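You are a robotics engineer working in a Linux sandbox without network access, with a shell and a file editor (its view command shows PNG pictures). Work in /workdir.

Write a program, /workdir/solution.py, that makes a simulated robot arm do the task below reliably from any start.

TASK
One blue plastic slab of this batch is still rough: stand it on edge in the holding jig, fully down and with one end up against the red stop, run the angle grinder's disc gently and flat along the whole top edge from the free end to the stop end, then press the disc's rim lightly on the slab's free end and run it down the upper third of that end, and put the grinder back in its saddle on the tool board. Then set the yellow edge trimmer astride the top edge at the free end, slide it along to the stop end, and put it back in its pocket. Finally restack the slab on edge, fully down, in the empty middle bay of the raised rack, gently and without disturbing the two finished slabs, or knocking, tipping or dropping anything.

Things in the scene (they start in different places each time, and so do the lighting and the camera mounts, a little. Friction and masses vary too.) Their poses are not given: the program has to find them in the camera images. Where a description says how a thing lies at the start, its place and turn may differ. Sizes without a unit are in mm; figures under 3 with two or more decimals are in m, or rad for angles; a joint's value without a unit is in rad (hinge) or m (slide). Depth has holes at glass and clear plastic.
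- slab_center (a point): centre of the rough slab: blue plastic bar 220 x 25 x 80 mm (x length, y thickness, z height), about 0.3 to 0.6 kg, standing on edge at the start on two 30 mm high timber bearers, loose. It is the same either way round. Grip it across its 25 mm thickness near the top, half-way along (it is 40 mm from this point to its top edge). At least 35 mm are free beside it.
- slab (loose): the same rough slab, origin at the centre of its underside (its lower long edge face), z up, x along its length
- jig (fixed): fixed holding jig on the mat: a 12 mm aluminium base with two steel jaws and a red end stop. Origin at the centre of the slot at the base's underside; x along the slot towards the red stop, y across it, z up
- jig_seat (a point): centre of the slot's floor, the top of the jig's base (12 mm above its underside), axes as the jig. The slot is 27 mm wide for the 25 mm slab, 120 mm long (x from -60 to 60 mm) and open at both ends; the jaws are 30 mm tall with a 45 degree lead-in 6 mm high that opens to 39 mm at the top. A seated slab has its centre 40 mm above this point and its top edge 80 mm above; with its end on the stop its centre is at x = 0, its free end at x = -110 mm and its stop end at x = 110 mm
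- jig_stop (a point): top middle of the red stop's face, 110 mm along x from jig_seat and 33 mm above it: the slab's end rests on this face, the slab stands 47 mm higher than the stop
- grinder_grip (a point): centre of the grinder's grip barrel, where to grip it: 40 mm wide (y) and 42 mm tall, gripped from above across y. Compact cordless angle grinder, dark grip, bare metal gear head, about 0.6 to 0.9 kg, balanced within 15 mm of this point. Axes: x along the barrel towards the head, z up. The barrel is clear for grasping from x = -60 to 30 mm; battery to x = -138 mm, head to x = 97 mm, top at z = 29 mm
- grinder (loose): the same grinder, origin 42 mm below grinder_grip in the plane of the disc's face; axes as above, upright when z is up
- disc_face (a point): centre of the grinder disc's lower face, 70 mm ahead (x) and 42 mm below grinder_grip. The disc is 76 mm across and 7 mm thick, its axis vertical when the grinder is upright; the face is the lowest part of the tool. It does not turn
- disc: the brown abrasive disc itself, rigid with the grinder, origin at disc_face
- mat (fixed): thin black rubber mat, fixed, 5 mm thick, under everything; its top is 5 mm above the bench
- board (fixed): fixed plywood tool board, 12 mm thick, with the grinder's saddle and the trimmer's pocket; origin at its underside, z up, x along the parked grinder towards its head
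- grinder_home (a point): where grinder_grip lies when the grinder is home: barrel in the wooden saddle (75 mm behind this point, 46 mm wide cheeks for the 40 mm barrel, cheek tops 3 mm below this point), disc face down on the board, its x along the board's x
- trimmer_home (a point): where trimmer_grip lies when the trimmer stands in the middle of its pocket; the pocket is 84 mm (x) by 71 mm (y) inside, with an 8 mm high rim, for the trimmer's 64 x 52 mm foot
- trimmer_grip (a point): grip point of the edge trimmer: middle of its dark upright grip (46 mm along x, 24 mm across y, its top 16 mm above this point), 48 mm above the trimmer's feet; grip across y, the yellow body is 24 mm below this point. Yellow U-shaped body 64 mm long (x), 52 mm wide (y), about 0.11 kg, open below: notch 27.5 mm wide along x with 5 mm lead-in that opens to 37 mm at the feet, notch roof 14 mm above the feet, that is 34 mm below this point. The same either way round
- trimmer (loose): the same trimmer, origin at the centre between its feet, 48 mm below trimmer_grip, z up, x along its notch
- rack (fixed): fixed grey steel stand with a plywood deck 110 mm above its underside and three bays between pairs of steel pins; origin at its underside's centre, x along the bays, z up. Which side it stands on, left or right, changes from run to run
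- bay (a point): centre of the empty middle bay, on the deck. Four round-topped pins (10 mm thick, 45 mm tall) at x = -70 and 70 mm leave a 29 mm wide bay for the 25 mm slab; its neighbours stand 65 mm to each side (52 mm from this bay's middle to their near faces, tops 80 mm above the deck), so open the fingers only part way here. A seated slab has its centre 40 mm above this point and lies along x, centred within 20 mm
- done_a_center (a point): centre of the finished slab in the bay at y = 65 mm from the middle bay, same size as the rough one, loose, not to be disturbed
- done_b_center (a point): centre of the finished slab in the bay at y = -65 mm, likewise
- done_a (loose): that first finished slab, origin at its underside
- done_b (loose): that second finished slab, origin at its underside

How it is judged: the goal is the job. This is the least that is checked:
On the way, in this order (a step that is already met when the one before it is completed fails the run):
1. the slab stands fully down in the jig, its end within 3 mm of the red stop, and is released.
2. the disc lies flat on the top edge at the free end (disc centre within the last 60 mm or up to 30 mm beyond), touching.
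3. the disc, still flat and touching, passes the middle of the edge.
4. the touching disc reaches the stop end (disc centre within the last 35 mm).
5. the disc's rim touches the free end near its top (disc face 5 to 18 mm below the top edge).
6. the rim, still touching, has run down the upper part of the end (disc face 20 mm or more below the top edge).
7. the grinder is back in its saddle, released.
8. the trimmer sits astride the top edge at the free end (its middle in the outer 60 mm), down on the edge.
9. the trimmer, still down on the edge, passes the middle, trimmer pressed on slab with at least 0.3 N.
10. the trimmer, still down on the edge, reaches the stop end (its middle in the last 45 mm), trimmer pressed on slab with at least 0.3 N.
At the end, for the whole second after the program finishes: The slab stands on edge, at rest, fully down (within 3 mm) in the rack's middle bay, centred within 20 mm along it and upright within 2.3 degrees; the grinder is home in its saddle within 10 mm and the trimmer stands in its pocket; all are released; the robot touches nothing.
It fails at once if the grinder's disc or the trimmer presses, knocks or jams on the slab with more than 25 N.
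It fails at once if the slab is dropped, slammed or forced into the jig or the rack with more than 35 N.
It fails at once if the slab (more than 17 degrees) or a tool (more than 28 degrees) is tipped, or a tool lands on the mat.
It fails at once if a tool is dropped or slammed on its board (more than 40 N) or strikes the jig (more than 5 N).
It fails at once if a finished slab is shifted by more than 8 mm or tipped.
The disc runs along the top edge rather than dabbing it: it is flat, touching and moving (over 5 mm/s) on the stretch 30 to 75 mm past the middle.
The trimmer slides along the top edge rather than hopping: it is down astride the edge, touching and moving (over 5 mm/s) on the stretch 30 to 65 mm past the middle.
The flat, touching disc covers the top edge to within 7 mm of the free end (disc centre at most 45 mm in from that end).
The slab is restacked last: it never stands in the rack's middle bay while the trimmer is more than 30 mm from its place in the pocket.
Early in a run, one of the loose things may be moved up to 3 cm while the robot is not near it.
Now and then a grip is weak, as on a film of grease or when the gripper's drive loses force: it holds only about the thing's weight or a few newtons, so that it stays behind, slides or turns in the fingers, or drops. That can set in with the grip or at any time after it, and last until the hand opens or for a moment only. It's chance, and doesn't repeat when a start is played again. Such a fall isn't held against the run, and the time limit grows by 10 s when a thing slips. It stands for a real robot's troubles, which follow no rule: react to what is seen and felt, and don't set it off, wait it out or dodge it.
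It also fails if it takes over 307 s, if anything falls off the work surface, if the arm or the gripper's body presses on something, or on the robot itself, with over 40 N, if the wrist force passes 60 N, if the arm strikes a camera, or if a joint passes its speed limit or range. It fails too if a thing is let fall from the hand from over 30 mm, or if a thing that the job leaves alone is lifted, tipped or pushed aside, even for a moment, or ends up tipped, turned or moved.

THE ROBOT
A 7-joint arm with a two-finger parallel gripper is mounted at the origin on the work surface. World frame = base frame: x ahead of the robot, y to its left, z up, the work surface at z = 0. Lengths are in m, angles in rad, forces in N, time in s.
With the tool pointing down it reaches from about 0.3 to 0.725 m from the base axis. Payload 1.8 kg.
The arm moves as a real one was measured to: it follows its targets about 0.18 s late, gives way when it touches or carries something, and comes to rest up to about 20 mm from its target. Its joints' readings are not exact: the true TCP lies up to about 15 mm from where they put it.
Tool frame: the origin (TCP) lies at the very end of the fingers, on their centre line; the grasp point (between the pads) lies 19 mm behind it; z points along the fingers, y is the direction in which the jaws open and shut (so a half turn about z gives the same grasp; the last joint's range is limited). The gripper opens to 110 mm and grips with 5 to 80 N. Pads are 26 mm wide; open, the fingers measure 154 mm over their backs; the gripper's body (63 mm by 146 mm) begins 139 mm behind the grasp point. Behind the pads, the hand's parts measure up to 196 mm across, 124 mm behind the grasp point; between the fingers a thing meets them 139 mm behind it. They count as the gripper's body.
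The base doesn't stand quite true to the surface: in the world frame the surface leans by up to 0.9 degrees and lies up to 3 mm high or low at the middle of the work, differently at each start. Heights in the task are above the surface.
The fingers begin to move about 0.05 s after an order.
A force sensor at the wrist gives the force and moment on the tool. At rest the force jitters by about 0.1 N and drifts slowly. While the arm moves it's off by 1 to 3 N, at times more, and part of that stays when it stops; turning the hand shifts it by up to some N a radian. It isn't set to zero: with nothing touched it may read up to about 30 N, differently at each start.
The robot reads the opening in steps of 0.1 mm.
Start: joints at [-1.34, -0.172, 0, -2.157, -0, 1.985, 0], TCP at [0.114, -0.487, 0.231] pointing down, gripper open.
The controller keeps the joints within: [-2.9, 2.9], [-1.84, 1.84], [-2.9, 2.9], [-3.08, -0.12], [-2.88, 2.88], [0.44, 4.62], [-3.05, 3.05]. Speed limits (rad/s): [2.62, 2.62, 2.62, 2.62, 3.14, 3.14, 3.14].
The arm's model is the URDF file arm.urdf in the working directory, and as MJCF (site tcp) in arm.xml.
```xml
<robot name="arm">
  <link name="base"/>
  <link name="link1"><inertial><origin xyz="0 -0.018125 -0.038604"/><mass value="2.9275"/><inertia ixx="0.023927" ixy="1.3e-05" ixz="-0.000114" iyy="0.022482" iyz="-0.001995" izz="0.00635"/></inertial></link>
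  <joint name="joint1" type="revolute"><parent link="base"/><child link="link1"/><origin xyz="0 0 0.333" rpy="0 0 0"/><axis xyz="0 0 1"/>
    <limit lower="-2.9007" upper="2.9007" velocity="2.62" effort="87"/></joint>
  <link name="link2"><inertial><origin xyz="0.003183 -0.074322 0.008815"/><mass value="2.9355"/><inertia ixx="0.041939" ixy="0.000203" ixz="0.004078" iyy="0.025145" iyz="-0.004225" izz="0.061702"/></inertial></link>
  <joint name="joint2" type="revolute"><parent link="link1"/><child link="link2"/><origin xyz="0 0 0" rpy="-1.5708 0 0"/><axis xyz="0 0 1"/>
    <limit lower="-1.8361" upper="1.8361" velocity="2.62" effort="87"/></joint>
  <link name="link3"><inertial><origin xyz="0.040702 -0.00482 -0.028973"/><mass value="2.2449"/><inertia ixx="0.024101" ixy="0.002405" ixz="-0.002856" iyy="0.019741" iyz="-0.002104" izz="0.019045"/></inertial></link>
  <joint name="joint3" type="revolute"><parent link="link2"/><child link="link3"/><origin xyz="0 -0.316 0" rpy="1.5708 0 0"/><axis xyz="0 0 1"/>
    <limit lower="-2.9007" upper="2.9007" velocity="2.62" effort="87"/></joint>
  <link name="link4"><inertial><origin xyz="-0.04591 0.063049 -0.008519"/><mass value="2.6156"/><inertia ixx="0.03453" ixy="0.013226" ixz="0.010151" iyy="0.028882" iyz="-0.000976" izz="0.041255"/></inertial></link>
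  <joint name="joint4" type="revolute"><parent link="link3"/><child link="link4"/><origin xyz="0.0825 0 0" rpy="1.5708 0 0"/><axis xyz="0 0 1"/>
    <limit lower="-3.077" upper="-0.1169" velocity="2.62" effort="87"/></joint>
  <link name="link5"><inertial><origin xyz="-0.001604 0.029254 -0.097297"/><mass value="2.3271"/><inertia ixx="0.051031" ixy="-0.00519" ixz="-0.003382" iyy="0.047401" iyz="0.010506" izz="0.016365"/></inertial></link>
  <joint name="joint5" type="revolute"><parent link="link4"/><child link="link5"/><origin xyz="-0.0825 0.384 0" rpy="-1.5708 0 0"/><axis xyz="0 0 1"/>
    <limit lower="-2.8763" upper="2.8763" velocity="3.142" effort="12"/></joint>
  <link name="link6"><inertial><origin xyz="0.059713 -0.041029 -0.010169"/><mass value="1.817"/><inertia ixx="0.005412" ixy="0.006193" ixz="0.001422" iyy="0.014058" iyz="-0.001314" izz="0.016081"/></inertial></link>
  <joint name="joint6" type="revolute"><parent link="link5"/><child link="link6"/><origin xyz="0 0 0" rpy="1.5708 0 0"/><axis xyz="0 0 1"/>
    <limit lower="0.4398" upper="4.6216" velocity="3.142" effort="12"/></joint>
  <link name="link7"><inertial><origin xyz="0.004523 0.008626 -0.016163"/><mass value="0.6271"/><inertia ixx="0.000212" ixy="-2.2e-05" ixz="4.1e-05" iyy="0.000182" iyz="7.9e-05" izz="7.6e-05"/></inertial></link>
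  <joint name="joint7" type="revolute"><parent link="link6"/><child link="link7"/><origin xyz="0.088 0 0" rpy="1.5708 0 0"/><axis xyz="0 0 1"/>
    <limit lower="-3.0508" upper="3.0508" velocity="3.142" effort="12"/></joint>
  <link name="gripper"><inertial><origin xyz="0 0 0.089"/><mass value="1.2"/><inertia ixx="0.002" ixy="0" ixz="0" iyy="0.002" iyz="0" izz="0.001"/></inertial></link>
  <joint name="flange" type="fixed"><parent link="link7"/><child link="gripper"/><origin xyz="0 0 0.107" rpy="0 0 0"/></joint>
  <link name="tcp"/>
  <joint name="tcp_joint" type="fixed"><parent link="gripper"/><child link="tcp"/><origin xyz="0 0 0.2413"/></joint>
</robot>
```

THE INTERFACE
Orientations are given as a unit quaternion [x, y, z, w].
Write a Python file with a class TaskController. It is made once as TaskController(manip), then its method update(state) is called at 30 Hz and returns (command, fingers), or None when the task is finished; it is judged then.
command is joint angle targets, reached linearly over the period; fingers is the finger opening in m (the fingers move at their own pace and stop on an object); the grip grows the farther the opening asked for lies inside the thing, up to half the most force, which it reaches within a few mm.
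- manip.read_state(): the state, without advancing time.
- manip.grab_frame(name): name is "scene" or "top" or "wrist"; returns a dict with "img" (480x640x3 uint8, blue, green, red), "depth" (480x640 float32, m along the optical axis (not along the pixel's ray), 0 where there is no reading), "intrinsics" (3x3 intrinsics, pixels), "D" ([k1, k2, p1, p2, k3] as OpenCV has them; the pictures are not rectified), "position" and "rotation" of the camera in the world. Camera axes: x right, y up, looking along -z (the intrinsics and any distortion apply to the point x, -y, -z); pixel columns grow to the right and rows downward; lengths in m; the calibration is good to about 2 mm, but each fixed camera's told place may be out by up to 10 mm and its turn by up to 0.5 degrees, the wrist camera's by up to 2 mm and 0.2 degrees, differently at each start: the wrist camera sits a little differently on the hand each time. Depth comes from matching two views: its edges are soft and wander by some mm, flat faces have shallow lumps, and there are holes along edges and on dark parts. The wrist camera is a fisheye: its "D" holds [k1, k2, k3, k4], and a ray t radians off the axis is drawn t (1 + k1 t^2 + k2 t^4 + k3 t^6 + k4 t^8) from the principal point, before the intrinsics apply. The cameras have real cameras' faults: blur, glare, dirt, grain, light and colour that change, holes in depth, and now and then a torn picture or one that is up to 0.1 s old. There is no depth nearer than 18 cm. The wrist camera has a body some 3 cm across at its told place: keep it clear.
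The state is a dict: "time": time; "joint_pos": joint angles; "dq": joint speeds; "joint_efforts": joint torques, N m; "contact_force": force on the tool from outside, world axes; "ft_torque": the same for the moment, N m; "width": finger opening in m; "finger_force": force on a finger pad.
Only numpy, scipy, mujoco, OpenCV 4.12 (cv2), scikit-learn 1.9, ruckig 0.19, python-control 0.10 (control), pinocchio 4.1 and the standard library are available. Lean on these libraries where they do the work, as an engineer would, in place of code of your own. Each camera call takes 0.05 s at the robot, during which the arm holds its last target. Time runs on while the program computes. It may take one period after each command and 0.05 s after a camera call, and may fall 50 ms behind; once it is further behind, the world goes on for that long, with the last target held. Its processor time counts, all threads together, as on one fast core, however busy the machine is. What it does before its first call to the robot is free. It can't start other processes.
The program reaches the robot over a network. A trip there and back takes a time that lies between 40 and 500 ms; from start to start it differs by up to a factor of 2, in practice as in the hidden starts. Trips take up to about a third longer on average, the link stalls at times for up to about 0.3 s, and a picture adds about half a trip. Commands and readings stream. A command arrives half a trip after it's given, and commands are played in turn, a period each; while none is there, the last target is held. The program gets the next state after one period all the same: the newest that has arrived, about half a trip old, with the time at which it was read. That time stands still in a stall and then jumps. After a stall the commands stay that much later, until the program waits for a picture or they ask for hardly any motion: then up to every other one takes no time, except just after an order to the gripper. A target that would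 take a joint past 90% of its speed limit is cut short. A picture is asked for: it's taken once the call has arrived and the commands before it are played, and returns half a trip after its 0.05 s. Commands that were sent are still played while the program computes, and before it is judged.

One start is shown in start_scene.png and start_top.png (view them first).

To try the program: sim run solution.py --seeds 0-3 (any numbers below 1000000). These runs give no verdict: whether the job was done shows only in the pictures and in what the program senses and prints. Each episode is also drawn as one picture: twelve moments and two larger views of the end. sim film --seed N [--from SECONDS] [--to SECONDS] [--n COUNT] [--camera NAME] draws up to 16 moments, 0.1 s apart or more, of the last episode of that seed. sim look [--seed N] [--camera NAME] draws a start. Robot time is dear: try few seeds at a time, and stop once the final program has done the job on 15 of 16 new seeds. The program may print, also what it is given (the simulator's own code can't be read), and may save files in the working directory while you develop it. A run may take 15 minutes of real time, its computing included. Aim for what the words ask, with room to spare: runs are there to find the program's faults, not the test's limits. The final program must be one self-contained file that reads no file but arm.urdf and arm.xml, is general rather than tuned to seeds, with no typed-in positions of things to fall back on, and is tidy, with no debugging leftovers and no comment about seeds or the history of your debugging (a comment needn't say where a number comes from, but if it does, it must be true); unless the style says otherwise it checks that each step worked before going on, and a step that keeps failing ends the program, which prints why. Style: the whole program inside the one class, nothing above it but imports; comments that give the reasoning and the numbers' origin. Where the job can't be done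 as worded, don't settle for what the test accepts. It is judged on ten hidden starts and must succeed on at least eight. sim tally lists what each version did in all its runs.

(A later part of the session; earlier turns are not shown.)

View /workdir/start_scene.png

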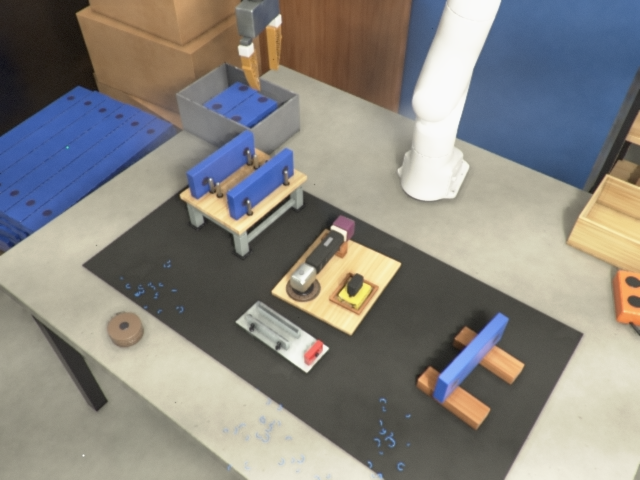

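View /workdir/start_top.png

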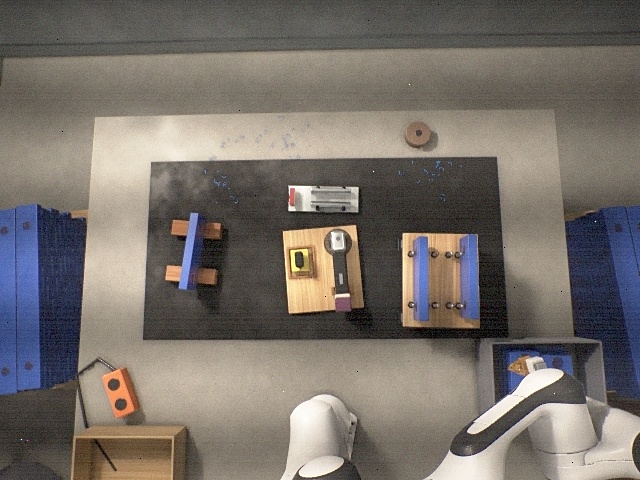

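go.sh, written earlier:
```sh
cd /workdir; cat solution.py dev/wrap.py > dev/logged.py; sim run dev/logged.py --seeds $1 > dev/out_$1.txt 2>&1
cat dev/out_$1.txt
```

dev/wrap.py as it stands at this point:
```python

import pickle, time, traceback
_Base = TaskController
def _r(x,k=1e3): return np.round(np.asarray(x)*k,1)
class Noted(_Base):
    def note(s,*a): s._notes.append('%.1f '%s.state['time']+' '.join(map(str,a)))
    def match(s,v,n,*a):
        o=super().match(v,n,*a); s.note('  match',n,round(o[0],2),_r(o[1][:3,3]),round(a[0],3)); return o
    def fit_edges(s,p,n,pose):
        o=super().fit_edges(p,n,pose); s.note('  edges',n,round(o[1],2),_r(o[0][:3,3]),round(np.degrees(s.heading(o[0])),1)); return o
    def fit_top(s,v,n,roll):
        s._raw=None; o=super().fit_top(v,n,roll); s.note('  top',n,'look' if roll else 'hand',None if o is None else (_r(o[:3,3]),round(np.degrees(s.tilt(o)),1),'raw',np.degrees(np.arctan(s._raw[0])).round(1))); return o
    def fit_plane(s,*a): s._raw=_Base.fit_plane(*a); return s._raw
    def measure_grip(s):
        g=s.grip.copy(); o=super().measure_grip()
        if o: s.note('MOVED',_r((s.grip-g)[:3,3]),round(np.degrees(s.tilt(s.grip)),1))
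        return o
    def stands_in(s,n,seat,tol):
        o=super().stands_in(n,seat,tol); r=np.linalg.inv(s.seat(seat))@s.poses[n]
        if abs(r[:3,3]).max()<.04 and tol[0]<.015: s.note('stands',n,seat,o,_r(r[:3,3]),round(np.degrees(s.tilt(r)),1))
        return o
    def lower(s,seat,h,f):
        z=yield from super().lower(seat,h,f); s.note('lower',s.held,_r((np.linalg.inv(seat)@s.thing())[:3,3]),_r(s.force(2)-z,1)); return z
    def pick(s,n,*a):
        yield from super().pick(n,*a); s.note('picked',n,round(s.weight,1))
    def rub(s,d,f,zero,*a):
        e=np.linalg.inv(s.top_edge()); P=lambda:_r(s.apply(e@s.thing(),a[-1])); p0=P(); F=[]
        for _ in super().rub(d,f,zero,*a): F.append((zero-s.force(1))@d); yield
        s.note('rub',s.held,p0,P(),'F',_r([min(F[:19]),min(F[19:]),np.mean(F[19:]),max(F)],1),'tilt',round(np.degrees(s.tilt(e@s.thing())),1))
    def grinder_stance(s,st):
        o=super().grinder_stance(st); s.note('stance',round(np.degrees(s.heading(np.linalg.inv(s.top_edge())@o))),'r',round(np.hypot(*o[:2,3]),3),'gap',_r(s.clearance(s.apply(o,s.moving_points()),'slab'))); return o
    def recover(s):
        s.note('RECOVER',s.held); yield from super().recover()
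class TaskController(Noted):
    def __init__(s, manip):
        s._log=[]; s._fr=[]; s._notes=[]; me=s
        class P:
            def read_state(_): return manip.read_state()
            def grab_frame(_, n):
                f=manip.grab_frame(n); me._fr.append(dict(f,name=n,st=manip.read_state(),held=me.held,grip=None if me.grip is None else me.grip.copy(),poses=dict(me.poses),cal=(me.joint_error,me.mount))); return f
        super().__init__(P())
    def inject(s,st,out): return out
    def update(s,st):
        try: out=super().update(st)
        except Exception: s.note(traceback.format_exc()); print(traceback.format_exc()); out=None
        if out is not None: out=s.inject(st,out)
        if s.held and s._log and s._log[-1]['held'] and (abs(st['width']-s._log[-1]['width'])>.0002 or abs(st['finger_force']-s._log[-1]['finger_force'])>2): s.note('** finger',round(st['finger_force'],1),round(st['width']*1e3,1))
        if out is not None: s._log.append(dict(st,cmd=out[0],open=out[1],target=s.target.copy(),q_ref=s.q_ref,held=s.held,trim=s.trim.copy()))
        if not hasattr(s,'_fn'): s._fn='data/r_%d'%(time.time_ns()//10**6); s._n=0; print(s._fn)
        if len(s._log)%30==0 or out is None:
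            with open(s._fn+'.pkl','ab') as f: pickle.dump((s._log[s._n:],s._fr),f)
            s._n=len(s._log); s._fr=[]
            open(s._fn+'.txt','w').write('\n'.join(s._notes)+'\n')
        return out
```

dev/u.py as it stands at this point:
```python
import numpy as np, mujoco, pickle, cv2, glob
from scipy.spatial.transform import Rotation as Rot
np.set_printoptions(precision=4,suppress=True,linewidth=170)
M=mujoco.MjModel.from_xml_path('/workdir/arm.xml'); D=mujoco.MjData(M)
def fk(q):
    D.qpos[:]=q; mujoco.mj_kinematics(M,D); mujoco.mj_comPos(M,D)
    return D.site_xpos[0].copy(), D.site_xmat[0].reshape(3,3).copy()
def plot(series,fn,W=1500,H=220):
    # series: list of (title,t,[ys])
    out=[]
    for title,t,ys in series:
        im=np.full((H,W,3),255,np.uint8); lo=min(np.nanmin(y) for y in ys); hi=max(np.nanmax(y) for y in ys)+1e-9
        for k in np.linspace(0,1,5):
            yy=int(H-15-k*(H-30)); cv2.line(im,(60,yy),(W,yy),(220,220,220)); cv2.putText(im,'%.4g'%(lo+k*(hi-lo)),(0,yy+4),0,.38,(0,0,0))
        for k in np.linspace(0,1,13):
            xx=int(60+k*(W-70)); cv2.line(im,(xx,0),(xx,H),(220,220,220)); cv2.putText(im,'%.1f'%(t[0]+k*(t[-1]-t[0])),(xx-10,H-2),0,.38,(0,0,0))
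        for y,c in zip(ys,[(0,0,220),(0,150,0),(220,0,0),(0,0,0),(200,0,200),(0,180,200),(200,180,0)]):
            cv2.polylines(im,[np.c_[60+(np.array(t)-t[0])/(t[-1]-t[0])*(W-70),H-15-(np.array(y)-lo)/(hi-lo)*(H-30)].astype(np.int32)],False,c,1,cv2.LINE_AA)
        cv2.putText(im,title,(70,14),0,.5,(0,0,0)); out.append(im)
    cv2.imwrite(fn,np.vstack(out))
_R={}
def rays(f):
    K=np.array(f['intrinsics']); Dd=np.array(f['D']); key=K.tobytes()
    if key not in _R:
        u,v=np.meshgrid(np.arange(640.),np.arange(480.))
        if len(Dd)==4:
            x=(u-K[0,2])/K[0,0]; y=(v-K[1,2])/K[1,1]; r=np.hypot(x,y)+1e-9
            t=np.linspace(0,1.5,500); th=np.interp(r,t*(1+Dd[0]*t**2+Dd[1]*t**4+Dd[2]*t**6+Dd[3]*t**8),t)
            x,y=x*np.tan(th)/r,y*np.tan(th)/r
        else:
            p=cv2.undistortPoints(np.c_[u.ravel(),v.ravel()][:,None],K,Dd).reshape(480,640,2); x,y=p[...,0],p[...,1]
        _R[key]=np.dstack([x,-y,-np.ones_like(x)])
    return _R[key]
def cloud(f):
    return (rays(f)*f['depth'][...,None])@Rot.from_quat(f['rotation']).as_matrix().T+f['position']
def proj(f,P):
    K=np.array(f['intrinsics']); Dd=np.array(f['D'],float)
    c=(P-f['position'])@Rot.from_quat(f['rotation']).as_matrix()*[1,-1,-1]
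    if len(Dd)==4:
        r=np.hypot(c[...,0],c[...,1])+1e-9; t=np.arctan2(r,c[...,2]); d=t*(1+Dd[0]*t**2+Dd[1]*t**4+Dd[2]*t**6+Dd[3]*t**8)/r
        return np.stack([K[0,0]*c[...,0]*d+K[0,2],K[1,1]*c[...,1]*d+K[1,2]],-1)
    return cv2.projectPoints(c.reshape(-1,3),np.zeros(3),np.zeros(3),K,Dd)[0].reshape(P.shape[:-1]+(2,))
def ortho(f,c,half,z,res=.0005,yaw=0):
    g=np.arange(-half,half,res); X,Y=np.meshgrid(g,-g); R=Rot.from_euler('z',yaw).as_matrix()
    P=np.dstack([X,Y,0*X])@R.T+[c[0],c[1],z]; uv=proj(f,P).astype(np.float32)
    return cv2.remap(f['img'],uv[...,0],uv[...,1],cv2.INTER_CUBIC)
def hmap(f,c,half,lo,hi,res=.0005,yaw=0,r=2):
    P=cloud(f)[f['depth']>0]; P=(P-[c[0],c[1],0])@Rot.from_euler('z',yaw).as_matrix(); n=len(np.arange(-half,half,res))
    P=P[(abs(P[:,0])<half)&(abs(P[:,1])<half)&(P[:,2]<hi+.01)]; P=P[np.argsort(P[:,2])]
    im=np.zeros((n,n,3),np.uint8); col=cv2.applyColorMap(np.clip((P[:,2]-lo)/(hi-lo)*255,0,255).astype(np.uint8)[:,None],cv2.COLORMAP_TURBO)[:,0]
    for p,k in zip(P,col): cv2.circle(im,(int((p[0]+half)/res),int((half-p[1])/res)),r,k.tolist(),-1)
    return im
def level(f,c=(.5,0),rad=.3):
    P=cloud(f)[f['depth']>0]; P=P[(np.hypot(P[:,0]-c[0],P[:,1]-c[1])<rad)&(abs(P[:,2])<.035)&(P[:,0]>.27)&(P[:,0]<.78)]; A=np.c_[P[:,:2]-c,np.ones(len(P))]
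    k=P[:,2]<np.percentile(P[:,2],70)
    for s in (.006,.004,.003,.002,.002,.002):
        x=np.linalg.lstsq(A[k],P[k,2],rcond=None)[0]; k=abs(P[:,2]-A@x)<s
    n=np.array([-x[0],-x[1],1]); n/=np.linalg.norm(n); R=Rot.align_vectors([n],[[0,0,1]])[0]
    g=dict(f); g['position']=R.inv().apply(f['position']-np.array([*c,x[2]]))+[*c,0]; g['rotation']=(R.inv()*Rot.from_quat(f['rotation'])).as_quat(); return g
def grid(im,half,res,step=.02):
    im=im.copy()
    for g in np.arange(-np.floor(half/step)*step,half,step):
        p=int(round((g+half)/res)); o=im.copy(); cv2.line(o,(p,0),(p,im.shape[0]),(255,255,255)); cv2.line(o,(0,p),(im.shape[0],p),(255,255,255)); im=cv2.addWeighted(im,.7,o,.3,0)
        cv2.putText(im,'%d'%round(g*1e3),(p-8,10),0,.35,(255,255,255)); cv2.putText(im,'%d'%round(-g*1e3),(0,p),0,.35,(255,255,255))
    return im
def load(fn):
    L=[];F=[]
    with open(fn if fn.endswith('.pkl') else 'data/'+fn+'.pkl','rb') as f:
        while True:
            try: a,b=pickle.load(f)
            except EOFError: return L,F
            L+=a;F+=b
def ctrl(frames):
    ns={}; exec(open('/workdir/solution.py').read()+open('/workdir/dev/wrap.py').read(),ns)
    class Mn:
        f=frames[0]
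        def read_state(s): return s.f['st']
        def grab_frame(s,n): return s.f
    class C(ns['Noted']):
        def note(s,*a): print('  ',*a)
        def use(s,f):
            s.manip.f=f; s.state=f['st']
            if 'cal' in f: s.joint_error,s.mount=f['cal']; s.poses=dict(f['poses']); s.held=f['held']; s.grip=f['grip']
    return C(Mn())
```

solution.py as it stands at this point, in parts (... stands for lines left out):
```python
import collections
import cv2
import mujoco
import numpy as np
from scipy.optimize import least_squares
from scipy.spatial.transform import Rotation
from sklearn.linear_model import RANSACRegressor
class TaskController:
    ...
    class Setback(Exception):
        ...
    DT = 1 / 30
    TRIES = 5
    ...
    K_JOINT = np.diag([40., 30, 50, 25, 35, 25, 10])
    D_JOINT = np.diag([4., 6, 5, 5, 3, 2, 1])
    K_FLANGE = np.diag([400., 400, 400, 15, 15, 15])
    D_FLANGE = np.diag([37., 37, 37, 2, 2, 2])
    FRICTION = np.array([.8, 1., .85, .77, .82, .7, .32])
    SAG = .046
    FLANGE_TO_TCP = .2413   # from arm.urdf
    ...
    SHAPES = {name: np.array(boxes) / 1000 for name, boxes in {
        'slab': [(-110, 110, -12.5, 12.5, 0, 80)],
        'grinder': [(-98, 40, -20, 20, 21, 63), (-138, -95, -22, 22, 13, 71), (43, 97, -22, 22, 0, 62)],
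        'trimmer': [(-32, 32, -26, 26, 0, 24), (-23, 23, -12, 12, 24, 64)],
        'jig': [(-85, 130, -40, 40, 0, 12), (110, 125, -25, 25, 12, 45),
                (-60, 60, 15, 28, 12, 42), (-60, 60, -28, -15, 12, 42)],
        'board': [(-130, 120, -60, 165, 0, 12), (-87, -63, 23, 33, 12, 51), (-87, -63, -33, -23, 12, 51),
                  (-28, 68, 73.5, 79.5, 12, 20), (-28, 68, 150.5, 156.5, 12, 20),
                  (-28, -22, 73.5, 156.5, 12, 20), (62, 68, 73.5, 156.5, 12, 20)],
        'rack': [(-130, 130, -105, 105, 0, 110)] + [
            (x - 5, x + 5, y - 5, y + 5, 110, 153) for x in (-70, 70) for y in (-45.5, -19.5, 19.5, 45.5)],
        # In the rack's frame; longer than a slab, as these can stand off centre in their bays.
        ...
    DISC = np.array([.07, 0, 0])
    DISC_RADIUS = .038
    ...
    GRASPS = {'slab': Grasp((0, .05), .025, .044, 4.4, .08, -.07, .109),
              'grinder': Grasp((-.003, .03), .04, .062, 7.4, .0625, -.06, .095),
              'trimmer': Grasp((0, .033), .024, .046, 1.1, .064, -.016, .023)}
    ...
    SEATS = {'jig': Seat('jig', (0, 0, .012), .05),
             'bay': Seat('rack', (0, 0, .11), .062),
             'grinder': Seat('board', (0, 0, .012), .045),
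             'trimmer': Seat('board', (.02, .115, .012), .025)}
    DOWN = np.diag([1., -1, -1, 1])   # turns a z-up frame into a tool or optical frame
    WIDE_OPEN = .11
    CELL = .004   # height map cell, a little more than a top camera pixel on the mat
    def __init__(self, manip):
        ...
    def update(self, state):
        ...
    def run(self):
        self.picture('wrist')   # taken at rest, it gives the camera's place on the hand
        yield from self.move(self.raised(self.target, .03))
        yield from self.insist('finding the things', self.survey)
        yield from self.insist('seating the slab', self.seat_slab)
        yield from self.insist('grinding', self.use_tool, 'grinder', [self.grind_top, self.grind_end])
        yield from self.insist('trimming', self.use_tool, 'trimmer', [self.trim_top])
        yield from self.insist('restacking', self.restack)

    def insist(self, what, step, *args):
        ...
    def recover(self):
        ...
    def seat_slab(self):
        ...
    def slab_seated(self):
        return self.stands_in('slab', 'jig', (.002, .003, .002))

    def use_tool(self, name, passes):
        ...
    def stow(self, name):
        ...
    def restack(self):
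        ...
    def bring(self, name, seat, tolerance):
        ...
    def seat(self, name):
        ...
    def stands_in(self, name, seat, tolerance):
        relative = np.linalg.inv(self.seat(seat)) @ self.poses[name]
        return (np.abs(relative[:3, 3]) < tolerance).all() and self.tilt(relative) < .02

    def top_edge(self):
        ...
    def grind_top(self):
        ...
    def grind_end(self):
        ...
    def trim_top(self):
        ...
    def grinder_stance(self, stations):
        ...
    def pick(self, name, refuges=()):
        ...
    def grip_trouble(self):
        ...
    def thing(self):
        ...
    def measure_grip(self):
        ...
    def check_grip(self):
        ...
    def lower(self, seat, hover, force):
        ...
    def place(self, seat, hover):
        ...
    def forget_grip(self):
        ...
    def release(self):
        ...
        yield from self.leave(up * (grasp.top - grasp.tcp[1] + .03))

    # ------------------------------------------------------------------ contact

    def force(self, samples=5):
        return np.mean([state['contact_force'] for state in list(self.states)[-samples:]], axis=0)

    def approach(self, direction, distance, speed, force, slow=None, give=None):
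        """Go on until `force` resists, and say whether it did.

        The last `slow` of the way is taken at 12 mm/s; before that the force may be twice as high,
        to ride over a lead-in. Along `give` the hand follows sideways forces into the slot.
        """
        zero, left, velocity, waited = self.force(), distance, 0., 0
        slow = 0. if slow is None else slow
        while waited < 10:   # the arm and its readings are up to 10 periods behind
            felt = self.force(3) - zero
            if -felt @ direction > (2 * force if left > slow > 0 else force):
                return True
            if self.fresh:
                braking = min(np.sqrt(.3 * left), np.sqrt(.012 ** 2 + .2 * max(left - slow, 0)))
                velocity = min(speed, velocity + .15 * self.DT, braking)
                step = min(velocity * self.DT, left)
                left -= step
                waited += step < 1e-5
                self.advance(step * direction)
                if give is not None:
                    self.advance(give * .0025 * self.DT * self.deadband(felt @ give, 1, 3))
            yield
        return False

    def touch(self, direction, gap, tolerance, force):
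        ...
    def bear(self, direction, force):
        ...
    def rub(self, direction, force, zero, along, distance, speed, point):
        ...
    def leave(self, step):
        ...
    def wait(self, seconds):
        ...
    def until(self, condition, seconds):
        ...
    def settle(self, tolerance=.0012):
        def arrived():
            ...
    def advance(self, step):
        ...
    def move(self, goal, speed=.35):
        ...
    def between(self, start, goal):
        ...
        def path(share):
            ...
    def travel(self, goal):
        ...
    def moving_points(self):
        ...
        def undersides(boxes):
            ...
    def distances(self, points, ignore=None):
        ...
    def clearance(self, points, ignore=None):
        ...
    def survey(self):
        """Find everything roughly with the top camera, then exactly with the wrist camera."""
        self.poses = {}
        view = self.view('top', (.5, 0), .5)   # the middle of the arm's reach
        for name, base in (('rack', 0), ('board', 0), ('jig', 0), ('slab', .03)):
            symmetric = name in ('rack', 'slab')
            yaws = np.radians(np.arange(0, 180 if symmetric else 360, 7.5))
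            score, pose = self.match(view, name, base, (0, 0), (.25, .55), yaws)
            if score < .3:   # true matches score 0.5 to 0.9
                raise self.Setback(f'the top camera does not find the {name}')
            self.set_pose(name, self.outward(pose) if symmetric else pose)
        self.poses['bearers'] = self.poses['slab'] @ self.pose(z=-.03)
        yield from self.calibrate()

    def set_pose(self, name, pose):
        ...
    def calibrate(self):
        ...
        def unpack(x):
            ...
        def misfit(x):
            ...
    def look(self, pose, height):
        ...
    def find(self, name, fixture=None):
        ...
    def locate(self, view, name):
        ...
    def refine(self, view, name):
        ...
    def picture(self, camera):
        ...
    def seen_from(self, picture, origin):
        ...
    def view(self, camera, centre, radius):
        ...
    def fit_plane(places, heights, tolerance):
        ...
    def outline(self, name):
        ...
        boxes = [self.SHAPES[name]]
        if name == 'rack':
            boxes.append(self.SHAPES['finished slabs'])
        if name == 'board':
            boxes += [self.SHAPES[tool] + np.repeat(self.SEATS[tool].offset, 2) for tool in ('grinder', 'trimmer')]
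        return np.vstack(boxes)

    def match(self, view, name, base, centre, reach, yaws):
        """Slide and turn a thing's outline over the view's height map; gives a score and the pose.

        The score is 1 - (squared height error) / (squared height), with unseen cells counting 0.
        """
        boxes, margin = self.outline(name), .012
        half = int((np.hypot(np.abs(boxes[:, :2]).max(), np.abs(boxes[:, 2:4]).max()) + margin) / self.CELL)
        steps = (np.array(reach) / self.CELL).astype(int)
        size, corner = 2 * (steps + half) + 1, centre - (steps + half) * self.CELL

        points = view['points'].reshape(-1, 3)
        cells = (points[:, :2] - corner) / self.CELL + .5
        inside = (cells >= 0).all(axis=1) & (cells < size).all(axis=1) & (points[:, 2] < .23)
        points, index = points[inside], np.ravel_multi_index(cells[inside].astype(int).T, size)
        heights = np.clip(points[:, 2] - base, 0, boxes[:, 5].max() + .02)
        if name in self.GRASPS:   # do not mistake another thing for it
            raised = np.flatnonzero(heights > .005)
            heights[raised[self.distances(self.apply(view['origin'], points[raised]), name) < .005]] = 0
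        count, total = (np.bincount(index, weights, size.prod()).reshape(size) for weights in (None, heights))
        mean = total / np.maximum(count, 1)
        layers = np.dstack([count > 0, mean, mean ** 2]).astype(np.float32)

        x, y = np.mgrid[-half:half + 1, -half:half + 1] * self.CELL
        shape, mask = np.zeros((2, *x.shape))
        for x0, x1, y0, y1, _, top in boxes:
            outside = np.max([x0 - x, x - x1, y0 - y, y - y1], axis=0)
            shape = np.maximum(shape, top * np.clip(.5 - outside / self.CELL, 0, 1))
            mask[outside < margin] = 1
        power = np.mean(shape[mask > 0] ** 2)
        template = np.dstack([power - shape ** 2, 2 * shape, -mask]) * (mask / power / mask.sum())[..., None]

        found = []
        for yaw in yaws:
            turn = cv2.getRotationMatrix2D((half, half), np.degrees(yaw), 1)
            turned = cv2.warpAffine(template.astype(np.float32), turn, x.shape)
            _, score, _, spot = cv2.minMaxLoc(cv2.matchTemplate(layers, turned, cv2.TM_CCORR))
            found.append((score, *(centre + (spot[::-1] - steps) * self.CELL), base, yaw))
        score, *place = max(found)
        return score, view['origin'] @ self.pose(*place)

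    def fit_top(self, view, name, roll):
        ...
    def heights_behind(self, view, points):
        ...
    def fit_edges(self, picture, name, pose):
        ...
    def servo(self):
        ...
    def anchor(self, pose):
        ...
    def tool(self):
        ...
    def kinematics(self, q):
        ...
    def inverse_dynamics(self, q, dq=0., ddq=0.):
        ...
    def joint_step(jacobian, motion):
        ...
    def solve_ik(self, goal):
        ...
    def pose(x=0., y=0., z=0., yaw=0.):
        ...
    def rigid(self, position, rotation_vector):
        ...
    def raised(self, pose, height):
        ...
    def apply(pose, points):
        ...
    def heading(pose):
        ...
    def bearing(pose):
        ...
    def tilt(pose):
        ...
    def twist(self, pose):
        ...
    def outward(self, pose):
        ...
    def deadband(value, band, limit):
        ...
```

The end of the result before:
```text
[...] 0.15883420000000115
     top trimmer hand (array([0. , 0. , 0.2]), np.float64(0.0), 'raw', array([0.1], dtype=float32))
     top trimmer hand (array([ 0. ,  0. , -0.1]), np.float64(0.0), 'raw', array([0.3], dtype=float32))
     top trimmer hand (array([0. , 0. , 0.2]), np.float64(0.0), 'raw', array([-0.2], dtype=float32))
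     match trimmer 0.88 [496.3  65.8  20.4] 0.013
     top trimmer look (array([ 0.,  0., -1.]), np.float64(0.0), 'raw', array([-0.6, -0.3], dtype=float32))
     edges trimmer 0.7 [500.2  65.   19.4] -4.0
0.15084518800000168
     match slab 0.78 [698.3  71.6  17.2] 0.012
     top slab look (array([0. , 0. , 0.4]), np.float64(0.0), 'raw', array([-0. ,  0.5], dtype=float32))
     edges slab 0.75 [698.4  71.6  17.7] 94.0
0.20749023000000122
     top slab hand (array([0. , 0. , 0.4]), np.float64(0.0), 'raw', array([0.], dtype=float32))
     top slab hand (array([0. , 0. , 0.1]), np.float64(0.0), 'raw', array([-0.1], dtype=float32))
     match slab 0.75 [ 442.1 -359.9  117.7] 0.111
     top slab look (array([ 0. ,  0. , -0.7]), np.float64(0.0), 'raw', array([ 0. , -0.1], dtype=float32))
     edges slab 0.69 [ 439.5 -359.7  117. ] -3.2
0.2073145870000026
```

```bash
cd /workdir; python - <<'E'
exec(open('dev/ed.py').read())
rep("""        yield from self.insist('finding the things', self.survey)
""","""        yield from self.insist('surveying', self.survey)
        yield from self.insist('calibrating', self.calibrate)
""")
rep('''        """Find everything roughly with the top camera, then exactly with the wrist camera."""
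''','''        """Find everything roughly with the top camera, while the arm is still off to the side."""
        yield from self.move(self.raised(self.target, .03))
''')
rep("""        yield from self.move(self.raised(self.target, .03))
        yield from self.insist('surv""","""        yield from self.insist('surv""")
rep("""self.pose(z=-.03)
        yield from self.calibrate()
""","""self.pose(z=-.03)
""")
rep("(0, 0), (.25, .55), yaws)","(0, 0), (.25, .55), yaws, halo=.018)")
rep("def match(self, view, name, base, centre, reach, yaws):","def match(self, view, name, base, centre, reach, yaws, halo=.005):")
rep("""with unseen cells counting 0.
""","""with unseen cells counting 0.
        For a loose thing, all within `halo` of the other things is flattened, lest it be taken for it.
""")
rep("        if name in self.GRASPS:   # do not mistake another thing for it\n","        if name in self.GRASPS:\n")
rep("name) < .005]] = 0","name) < halo]] = 0")
rep("""        return self.stands_in('slab', 'jig', (.002, .003, .002))
""","""        # A measured gap of 1.7 mm leaves room for the error of measuring within the 3 mm allowed.
        gap = -(np.linalg.inv(self.seat('jig')) @ self.poses['slab'])[0, 3]
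        return gap < .0017 and self.stands_in('slab', 'jig', (.004, .003, .0025))
""")
rep("self.tilt(relative) < .02","self.tilt(relative) < .015")
rep("force, slow=None, give=None","force, slow=0., give=None"); rep("        slow = 0. if slow is None else slow\n","")
save()
E
sed -i 's/def match(s,v,n,\*a):/def match(s,v,n,*a,**k):/; s/super().match(v,n,\*a)/super().match(v,n,*a,**k)/' dev/wrap.py
sed -i 's/grep -v edges $f.txt/grep -v -e "^[0-9.]*   " $f.txt/' dev/go.sh
time bash dev/go.sh 8-11
```

```text
seed 8: stopped at 106.21 s: the program stopped with an error, or used up its computing time (106.21 s, 4.84 s of it while the program computed)
  peaks (forces smoothed over 0.04 s; joint_speed as a share of its limit): {'wrist_N': 10.35, 'joint_speed': 0.54}
  printed:
    Traceback (most recent call last):
      File "/workdir/dev/logged.py", line 1033, in update
        with open(s._fn+'.pkl','ab') as f: pickle.dump((s._log[s._n:],s._fr),f)
                                           ~~~~~~~~~~~^^^^^^^^^^^^^^^^^^^^^^^^^
    OSError: [Errno 27] File too large
    data/r_1799217955734
    26 s, seating the slab: the grip on the slab is giving way
    69 s, grinding: there is no room for the grinder
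    87 s, grinding: the fingers have no firm hold on the grinder
    97 s, grinding: there is no room for the grinder
seed 9: stopped at 122.97 s: the program stopped with an error, or used up its computing time (122.97 s, 3.64 s of it while the program computed)
  peaks (forces smoothed over 0.04 s; joint_speed as a share of its limit): {'wrist_N': 8.52, 'joint_speed': 0.54}
  printed:
    Traceback (most recent call last):
      File "/workdir/dev/logged.py", line 1033, in update
        with open(s._fn+'.pkl','ab') as f: pickle.dump((s._log[s._n:],s._fr),f)
                                           ~~~~~~~~~~~^^^^^^^^^^^^^^^^^^^^^^^^^
    OSError: [Errno 27] File too large
    data/r_1799217955748
    47 s, grinding: the fingers have no firm hold on the grinder
seed 10: stopped at 124.66 s: the program stopped with an error, or used up its computing time (124.66 s, 4.62 s of it while the program computed)
  peaks (forces smoothed over 0.04 s; joint_speed as a share of its limit): {'wrist_N': 9.16, 'joint_speed': 0.55}
  printed:
    Traceback (most recent call last):
      File "/workdir/dev/logged.py", line 1033, in update
        with open(s._fn+'.pkl','ab') as f: pickle.dump((s._log[s._n:],s._fr),f)
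                                           ~~~~~~~~~~~^^^^^^^^^^^^^^^^^^^^^^^^^
    OSError: [Errno 27] File too large
    data/r_1799217955546
    25 s, seating the slab: the fingers have no firm hold on the slab
    33 s, seating the slab: the fingers have no firm hold on the slab
    41 s, seating the slab: the fingers have no firm hold on the slab
seed 11: stopped at 114.07 s: the program stopped with an error, or used up its computing time (114.07 s, 4.53 s of it while the program computed)
  peaks (forces smoothed over 0.04 s; joint_speed as a share of its limit): {'wrist_N': 10.54, 'joint_speed': 0.55}
  printed:
    Traceback (most recent call last):
      File "/workdir/dev/logged.py", line 1033, in update
        with open(s._fn+'.pkl','ab') as f: pickle.dump((s._log[s._n:],s._fr),f)
                                           ~~~~~~~~~~~^^^^^^^^^^^^^^^^^^^^^^^^^
    OSError: [Errno 27] File too large
    data/r_1799217955350
seed 8 drawn, picture: /workdir/pics/film_27_8.png
seed 9 drawn, picture: /workdir/pics/film_27_9.png
seed 10 drawn, picture: /workdir/pics/film_27_10.png
seed 11 drawn, picture: /workdir/pics/film_27_11.png
4 run
== data/r_1799217955734
24.9 picked slab 4.8
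25.9 ** finger 40.0 22.7
25.9 RECOVER slab
26.1 MOVED [-0.5  0.   3.7] 0.0
30.3 lower slab [1.  0.  0.1] [-1.5 -1.3  7.5]
36.9 picked slab 5.0
44.6 lower slab [ 0.1 -0.5  0.4] [-0.6  0.3  3.7]
49.2 stands slab jig True [0.2 0.4 0.4] 0.0
50.2 stands slab jig True [0.3 0.1 0.4] 0.0
57.2 picked grinder 8.3
57.2 stance -110 r 0.597 gap 4.8
68.7 rub grinder [-99.8  -1.3   0.3] [99.2 -0.1 -1.1] F [2.6 3.1 4.  5. ] tilt 0.1
69.3 RECOVER grinder
74.8 lower grinder [ 0.3 -0.1  0.8] [-2.8 -0.5  7.7]
78.7 stands slab jig True [0.2 0.2 0.4] 0.0
87.1 RECOVER None
90.2 stands slab jig True [0.8 0.2 0.4] 0.0
97.4 picked grinder 8.1
97.4 RECOVER grinder
99.5 lower grinder [ 1.5 -0.2  0.9] [-2.2 -0.3  7.4]
103.4 stands slab jig True [1.1 0.1 0.4] 0.0
== data/r_1799217955748
27.0 picked slab 5.4
32.6 lower slab [0.2 0.6 0.3] [-1.3  0.4  5.5]
37.5 stands slab jig True [ 0.4 -0.4 -0.1] 0.0
38.5 stands slab jig True [ 1.2 -0.4 -0.1] 0.0
47.2 RECOVER None
50.3 stands slab jig True [ 0.5 -0.4 -0.1] 0.0
57.5 picked grinder 6.1
57.5 stance -100 r 0.632 gap 50.1
69.0 rub grinder [-99.7  -0.8   0.3] [99.2  0.  -1. ] F [2.7 3.4 4.1 5.1] tilt 0.1
69.6 stance -110 r 0.651 gap 68.5
76.0 rub grinder [-1.48e+02 -1.00e-01 -1.12e+01] [-147.4   -0.7  -28.2] F [2.2 2.5 3.1 4.1] tilt 0.1
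82.6 lower grinder [0.2 0.1 0.5] [-1.2 -0.2  4. ]
85.1 stands grinder grinder True [ 0.1 -0.4  0.3] 0.0
87.9 stands slab jig True [ 2.  -0.3 -0.1] 0.0
95.7 picked trimmer 0.8
101.7 lower trimmer [ 1.2 -0.  -0.1] [-0.9  0.3  3.7]
107.5 rub trimmer [-83.8  -0.   -0.1] [85.3  0.1 -0.2] F [3.8 2.2 3.4 5.2] tilt 0.1
113.6 lower trimmer [ 0.1 -0.1 -0.4] [-1.1 -0.2  5.5]
116.1 stands trimmer trimmer True [ 0.2 -0.4 -0.5] 0.0
== data/r_1799217955546
25.4 RECOVER None
33.2 RECOVER None
40.6 RECOVER None
46.5 picked slab 3.8
52.8 lower slab [ 0.  -0.3  0.1] [-0.9 -0.4  3.7]
57.5 stands slab jig True [-0.2  0.7 -0.2] 0.0
58.4 stands slab jig True [ 0.6  0.6 -0.1] 0.0
65.4 picked grinder 6.8
65.4 stance -90 r 0.571 gap 50.1
76.1 rub grinder [-1.003e+02 -7.000e-01 -1.000e-01] [98.9 -0.3 -1. ] F [2.7 2.8 4.  5. ] tilt 0.1
76.7 stance -100 r 0.578 gap 71.8
82.7 rub grinder [-148.3   -0.5  -11.4] [-147.9   -0.8  -28.5] F [2.2 2.4 3.1 4. ] tilt 0.1
88.9 lower grinder [ 0.2 -0.4  0.7] [-1.7 -0.3  6. ]
91.4 stands grinder grinder True [-2.1 -0.9  0.1] 0.0
93.7 stands slab jig True [ 0.9  0.6 -0.1] 0.0
101.3 picked trimmer 0.7
106.8 lower trimmer [ 0.7  0.1 -0.1] [-0.7  0.   3.8]
112.5 rub trimmer [-84.3   0.1  -0.1] [84.9  0.  -0.2] F [3.9 2.  3.3 5.6] tilt 0.1
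118.1 lower trimmer [ 0.2 -0.3 -0.3] [-1.1 -0.2  5.8]
120.6 stands trimmer trimmer True [ 0.5 -0.5 -0.4] 0.0
== data/r_1799217955350
24.7 picked slab 3.8
30.8 lower slab [ 0.6 -0.1  0.5] [-0.8 -0.1  3.7]
35.5 stands slab jig True [1.1 0.5 0.1] 0.0
36.4 stands slab jig True [0.7 0.7 0.1] 0.0
43.5 picked grinder 8.0
43.5 stance -90 r 0.626 gap 50.3
54.6 rub grinder [-99.7  -1.    0.3] [99.3 -0.1 -0.7] F [2.8 3.  4.  5.1] tilt 0.0
55.2 stance -100 r 0.635 gap 42.3
61.5 rub grinder [-148.3   -1.   -11. ] [-148.    -0.8  -28.1] F [2.3 2.8 3.3 4.2] tilt 0.1
68.3 lower grinder [0.4 0.3 0.6] [-1.2  0.8  4.1]
71.0 stands grinder grinder True [-1.9 -0.3  0.4] 0.0
73.2 stands slab jig True [0.1 0.7 0.1] 0.0
80.0 picked trimmer 0.8
85.4 lower trimmer [ 0.5 -0.   0.2] [-0.8  0.1  3.7]
91.1 rub trimmer [-84.5  -0.    0.2] [84.7  0.2  0.1] F [3.9 1.7 3.3 5.6] tilt 0.0
96.3 lower trimmer [ 0.1  0.4 -0.3] [-1.5  0.   5.4]
98.9 stands trimmer trimmer True [ 0.9 -0.2 -0.3] 0.0
109.4 picked slab 3.9

real	2m26.980s
user	0m0.053s
sys	0m0.021s
```

```bash
cd /workdir; python - <<'E'
w=open('dev/wrap.py').read()
w=w.replace("open(s._fn+'.pkl','ab')","open(s._fn+'_%d.pkl'%(len(s._log)//1500),'ab')"); open('dev/wrap.py','w').write(w)
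s=open('dev/u.py').read(); a=s.index('def load('); b=s.index('def ctrl(')
s=s[:a]+'''def load(fn):
    L=[];F=[]
    for g in sorted(glob.glob('/workdir/data/'+fn+'*.pkl')):
      with open(g,'rb') as f:
        while True:
            try: a,b=pickle.load(f)
            except Exception: break
            L+=a;F+=b
    return L,F
'''+s[b:]; open('dev/u.py','w').write(s)
E
df -h . | tail -1; du -sh data
cat > dev/a12.py <<'E'
from u import *
for r,a,b in [('r_1799217955546',22,25),('r_1799217955546',30,32.6),('r_1799217955546',37.5,40),('r_1799217955546',44.5,46.5),('r_1799217955748',44,46.4),('r_1799217955734',84,86.5)]:
    L,F=load(r); print(r,[(round(l['time'],1),round(l['open']*1e3),round(l['width']*1e3,1),round(l['finger_force'],1)) for l in L[::3] if a<l['time']<b],'\n')
L,F=load('r_1799217955734'); f=[f for f in F if f['held']=='grinder'][2]
c=ctrl(F); c.use(f); e=np.linalg.inv(c.top_edge())
for n,p in c.poses.items(): r=e@p; print(n,r[:3,3]*1e3,np.degrees(c.heading(r)))
print(c.top_edge()[:3,3],np.degrees(c.heading(c.top_edge())))
c.opening=.028; pts=c.moving_points(); edge=c.top_edge()
for st in ([(x,0) for x in np.linspace(-.1,.1,9)],[(-.158,-.011),(-.163,-.03),(-.148,-.03)]):
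  for yaw in range(-150,151,10):
    P=[edge@c.pose(x,0,z,np.radians(yaw))@c.pose(*-c.DISC)@c.grip for x,z in st]; W=np.vstack([c.apply(p,pts) for p in P])
    print(yaw,round(max(np.hypot(*p[:2,3]) for p in P),3),round(max(abs(c.twist(p)) for p in P),1),round(c.clearance(W,'slab')*1e3),round(c.clearance(W)*1e3),end=' | ')
  print()
cv2.imwrite('m.png',np.hstack([F[1]['img'],f['img']]))
E
python dev/a12.py
```

View /workdir/m.png

```text
/dev/vda        252G  3.5G   78G   5% /
792M	data
r_1799217955546 [(22.1, 44, 44.0, 0.0), (22.2, 44, 44.0, 0.0), (22.3, 44, 44.0, 0.0), (22.4, 37, 44.0, 0.0), (22.5, 31, 43.2, 0.0), (22.6, 24, 37.6, 0.0), (22.7, 17, 31.1, 0.0), (22.8, 13, 24.9, 0.9), (22.9, 13, 22.9, 40.0), (23.0, 13, 23.9, 17.5), (23.1, 13, 24.4, 10.4), (23.2, 13, 24.4, 10.3), (23.3, 13, 24.4, 10.3), (23.4, 13, 24.4, 10.3), (23.5, 13, 24.4, 10.3), (23.6, 13, 24.4, 10.3), (23.7, 13, 24.4, 10.3), (23.8, 13, 24.4, 10.3), (23.9, 13, 24.4, 10.3), (24.0, 13, 24.4, 10.3), (24.1, 13, 24.4, 10.3), (24.2, 44, 24.4, 10.3), (24.3, 44, 24.4, 10.3), (24.4, 44, 33.2, 0.0), (24.5, 44, 42.9, 0.0), (24.6, 44, 43.9, 0.0), (24.7, 44, 44.0, 0.0), (24.8, 44, 44.0, 0.0), (24.9, 44, 44.0, 0.0), (25.0, 44, 44.0, 0.0)] 

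r_1799217955546 [(30.1, 42, 44.0, 0.0), (30.2, 35, 44.0, 0.0), (30.3, 28, 41.5, 0.0), (30.4, 22, 35.5, 0.0), (30.5, 15, 28.9, 0.0), (30.6, 13, 22.8, 40.3), (30.7, 13, 22.7, 40.0), (30.8, 13, 23.6, 23.2), (30.9, 13, 23.7, 22.1), (31.0, 13, 23.7, 22.1), (31.1, 13, 23.7, 22.1), (31.2, 13, 23.7, 22.1), (31.3, 13, 23.7, 22.1), (31.4, 13, 23.7, 22.1), (31.5, 13, 23.7, 22.1), (31.6, 13, 23.7, 22.1), (31.7, 13, 23.7, 22.1), (31.8, 13, 23.7, 22.1), (31.9, 13, 23.7, 22.1), (32.0, 44, 23.7, 22.1), (32.1, 44, 23.7, 22.1), (32.2, 44, 40.1, 0.0), (32.3, 44, 43.5, 0.0), (32.4, 44, 43.9, 0.0), (32.5, 44, 44.0, 0.0), (32.6, 44, 44.0, 0.0)] 

r_1799217955546 [(37.6, 35, 44.0, 0.0), (37.7, 28, 41.5, 0.0), (37.8, 22, 35.5, 0.0), (37.9, 15, 29.4, 0.0), (38.0, 13, 22.8, 40.2), (38.0, 13, 22.7, 40.0), (38.2, 13, 24.2, 12.9), (38.2, 13, 24.3, 12.2), (38.4, 13, 24.3, 12.2), (38.5, 13, 24.3, 12.2), (38.6, 13, 24.3, 12.2), (38.7, 13, 24.3, 12.2), (38.8, 13, 24.3, 12.2), (38.9, 13, 24.3, 12.2), (39.0, 13, 24.3, 12.2), (39.1, 13, 24.3, 12.2), (39.2, 13, 24.3, 12.2), (39.3, 13, 24.3, 12.2), (39.4, 44, 24.3, 12.2), (39.5, 44, 24.3, 12.2), (39.6, 44, 39.6, 0.0), (39.7, 44, 43.4, 0.0), (39.8, 44, 43.9, 0.0), (39.9, 44, 44.0, 0.0), (40.0, 44, 44.0, 0.0)] 

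r_1799217955546 [(44.6, 44, 44.0, 0.0), (44.7, 44, 44.0, 0.0), (44.8, 37, 44.0, 0.0), (44.9, 31, 43.2, 0.0), (45.0, 24, 37.6, 0.0), (45.1, 17, 31.1, 0.0), (45.2, 13, 24.4, 7.8), (45.3, 13, 22.7, 40.0), (45.4, 13, 22.7, 40.0), (45.5, 13, 22.7, 40.0), (45.5, 13, 22.7, 40.0), (45.7, 13, 22.7, 40.0), (45.8, 13, 22.7, 40.0), (45.9, 13, 22.7, 40.0), (46.0, 13, 22.7, 40.0), (46.1, 13, 22.7, 40.0), (46.2, 13, 22.7, 40.0), (46.3, 13, 22.7, 40.0)] 

r_1799217955748 [(44.0, 60, 62.0, 0.0), (44.1, 52, 62.0, 0.0), (44.2, 45, 59.6, 0.0), (44.4, 38, 53.2, 0.0), (44.4, 30, 46.6, 0.0), (44.5, 28, 39.3, 9.9), (44.6, 28, 37.9, 40.0), (44.8, 28, 38.7, 20.7), (44.9, 28, 38.9, 18.2), (44.9, 28, 38.9, 18.1), (45.0, 28, 38.9, 18.1), (45.1, 28, 38.9, 18.1), (45.2, 28, 38.9, 18.1), (45.4, 28, 38.9, 18.1), (45.5, 28, 38.9, 18.1), (45.5, 28, 38.9, 18.1), (45.6, 28, 38.9, 18.1), (45.8, 28, 38.9, 18.1), (45.9, 28, 38.9, 18.1), (46.0, 62, 38.9, 18.1), (46.0, 62, 38.9, 18.1), (46.1, 62, 53.7, 0.0), (46.2, 62, 61.0, 0.0), (46.4, 62, 61.9, 0.0)] 

r_1799217955734 [(84.1, 52, 62.0, 0.0), (84.2, 45, 58.3, 0.0), (84.3, 38, 51.5, 0.0), (84.4, 30, 44.1, 0.0), (84.5, 28, 37.8, 40.2), (84.6, 28, 37.8, 40.0), (84.7, 28, 38.2, 31.5), (84.8, 28, 38.3, 29.3), (84.9, 28, 38.3, 29.2), (85.0, 28, 38.3, 29.2), (85.1, 28, 38.3, 29.2), (85.2, 28, 38.3, 29.2), (85.3, 28, 38.3, 29.2), (85.4, 28, 38.3, 29.2), (85.5, 28, 38.3, 29.2), (85.6, 28, 38.3, 29.2), (85.7, 28, 38.3, 29.2), (85.8, 28, 38.3, 29.2), (85.9, 62, 38.3, 29.2), (86.0, 62, 38.9, 16.2), (86.1, 62, 57.8, 0.0), (86.2, 62, 61.5, 0.0), (86.3, 62, 61.9, 0.0), (86.4, 62, 62.0, 0.0), (86.5, 62, 62.0, 0.0)] 

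rack [-225.233   161.0753  -92.08  ] -83.79938674483087
finished slabs [-225.233   161.0753  -92.08  ] -83.79938674483087
board [110.933  219.6082 -91.9423] -80.26992790695694
grinder [111.1183 220.6329 -79.2944] -80.49611106567069
trimmer [227.5907 219.3106 -80.3503] -80.25412786882542
jig [ -0.2692  -0.1385 -92.3872] 0.07566327340824851
slab [  0.   0. -80.] 4.0056624430570217e-16
bearers [457.6647 317.077  -89.0752] -80.97127785298602
[ 0.6537 -0.0977  0.0944] 80.97042142832788
-150 0.647 1.3 6 0 | -140 0.635 1.1 6 0 | -130 0.624 0.9 6 0 | -120 0.615 0.8 6 0 | -110 0.607 0.6 5 0 | -100 0.601 0.4 3 0 | -90 0.598 0.2 0 0 | -80 0.599 0.4 0 0 | -70 0.605 0.5 0 0 | -60 0.612 0.7 0 0 | -50 0.621 0.9 0 0 | -40 0.632 1.1 0 0 | -30 0.644 1.3 0 0 | -20 0.657 1.5 0 0 | -10 0.669 1.6 0 0 | 0 0.682 1.8 0 0 | 10 0.694 2.0 6 0 | 20 0.705 2.2 6 0 | 30 0.715 2.3 6 0 | 40 0.723 2.5 6 0 | 50 0.73 2.6 6 0 | 60 0.736 2.8 6 0 | 70 0.739 3.0 6 0 | 80 0.74 3.1 6 0 | 90 0.741 3.1 6 0 | 100 0.742 3.1 6 0 | 110 0.741 3.0 6 0 | 120 0.738 2.8 6 0 | 130 0.733 2.7 6 0 | 140 0.726 2.5 6 0 | 150 0.718 2.3 6 0 | 
-150 0.632 0.9 0 0 | -140 0.623 0.7 0 0 | -130 0.615 0.5 0 0 | -120 0.61 0.3 0 0 | -110 0.607 0.2 0 0 | -100 0.607 0.1 0 0 | -90 0.609 0.3 0 0 | -80 0.613 0.5 0 0 | -70 0.62 0.6 0 0 | -60 0.628 0.8 0 0 | -50 0.639 1.0 0 0 | -40 0.65 1.2 0 0 | -30 0.662 1.4 0 0 | -20 0.675 1.6 0 0 | -10 0.687 1.7 0 0 | 0 0.7 1.9 0 0 | 10 0.711 2.1 0 0 | 20 0.722 2.2 0 0 | 30 0.731 2.4 0 0 | 40 0.739 2.6 0 0 | 50 0.745 2.7 0 0 | 60 0.749 2.9 0 0 | 70 0.751 3.0 0 0 | 80 0.752 3.1 0 0 | 90 0.75 3.0 0 0 | 100 0.747 2.8 0 0 | 110 0.741 2.6 0 0 | 120 0.734 2.5 0 0 | 130 0.725 2.3 0 0 | 140 0.715 2.1 0 0 | 150 0.704 2.0 0 0 |
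```

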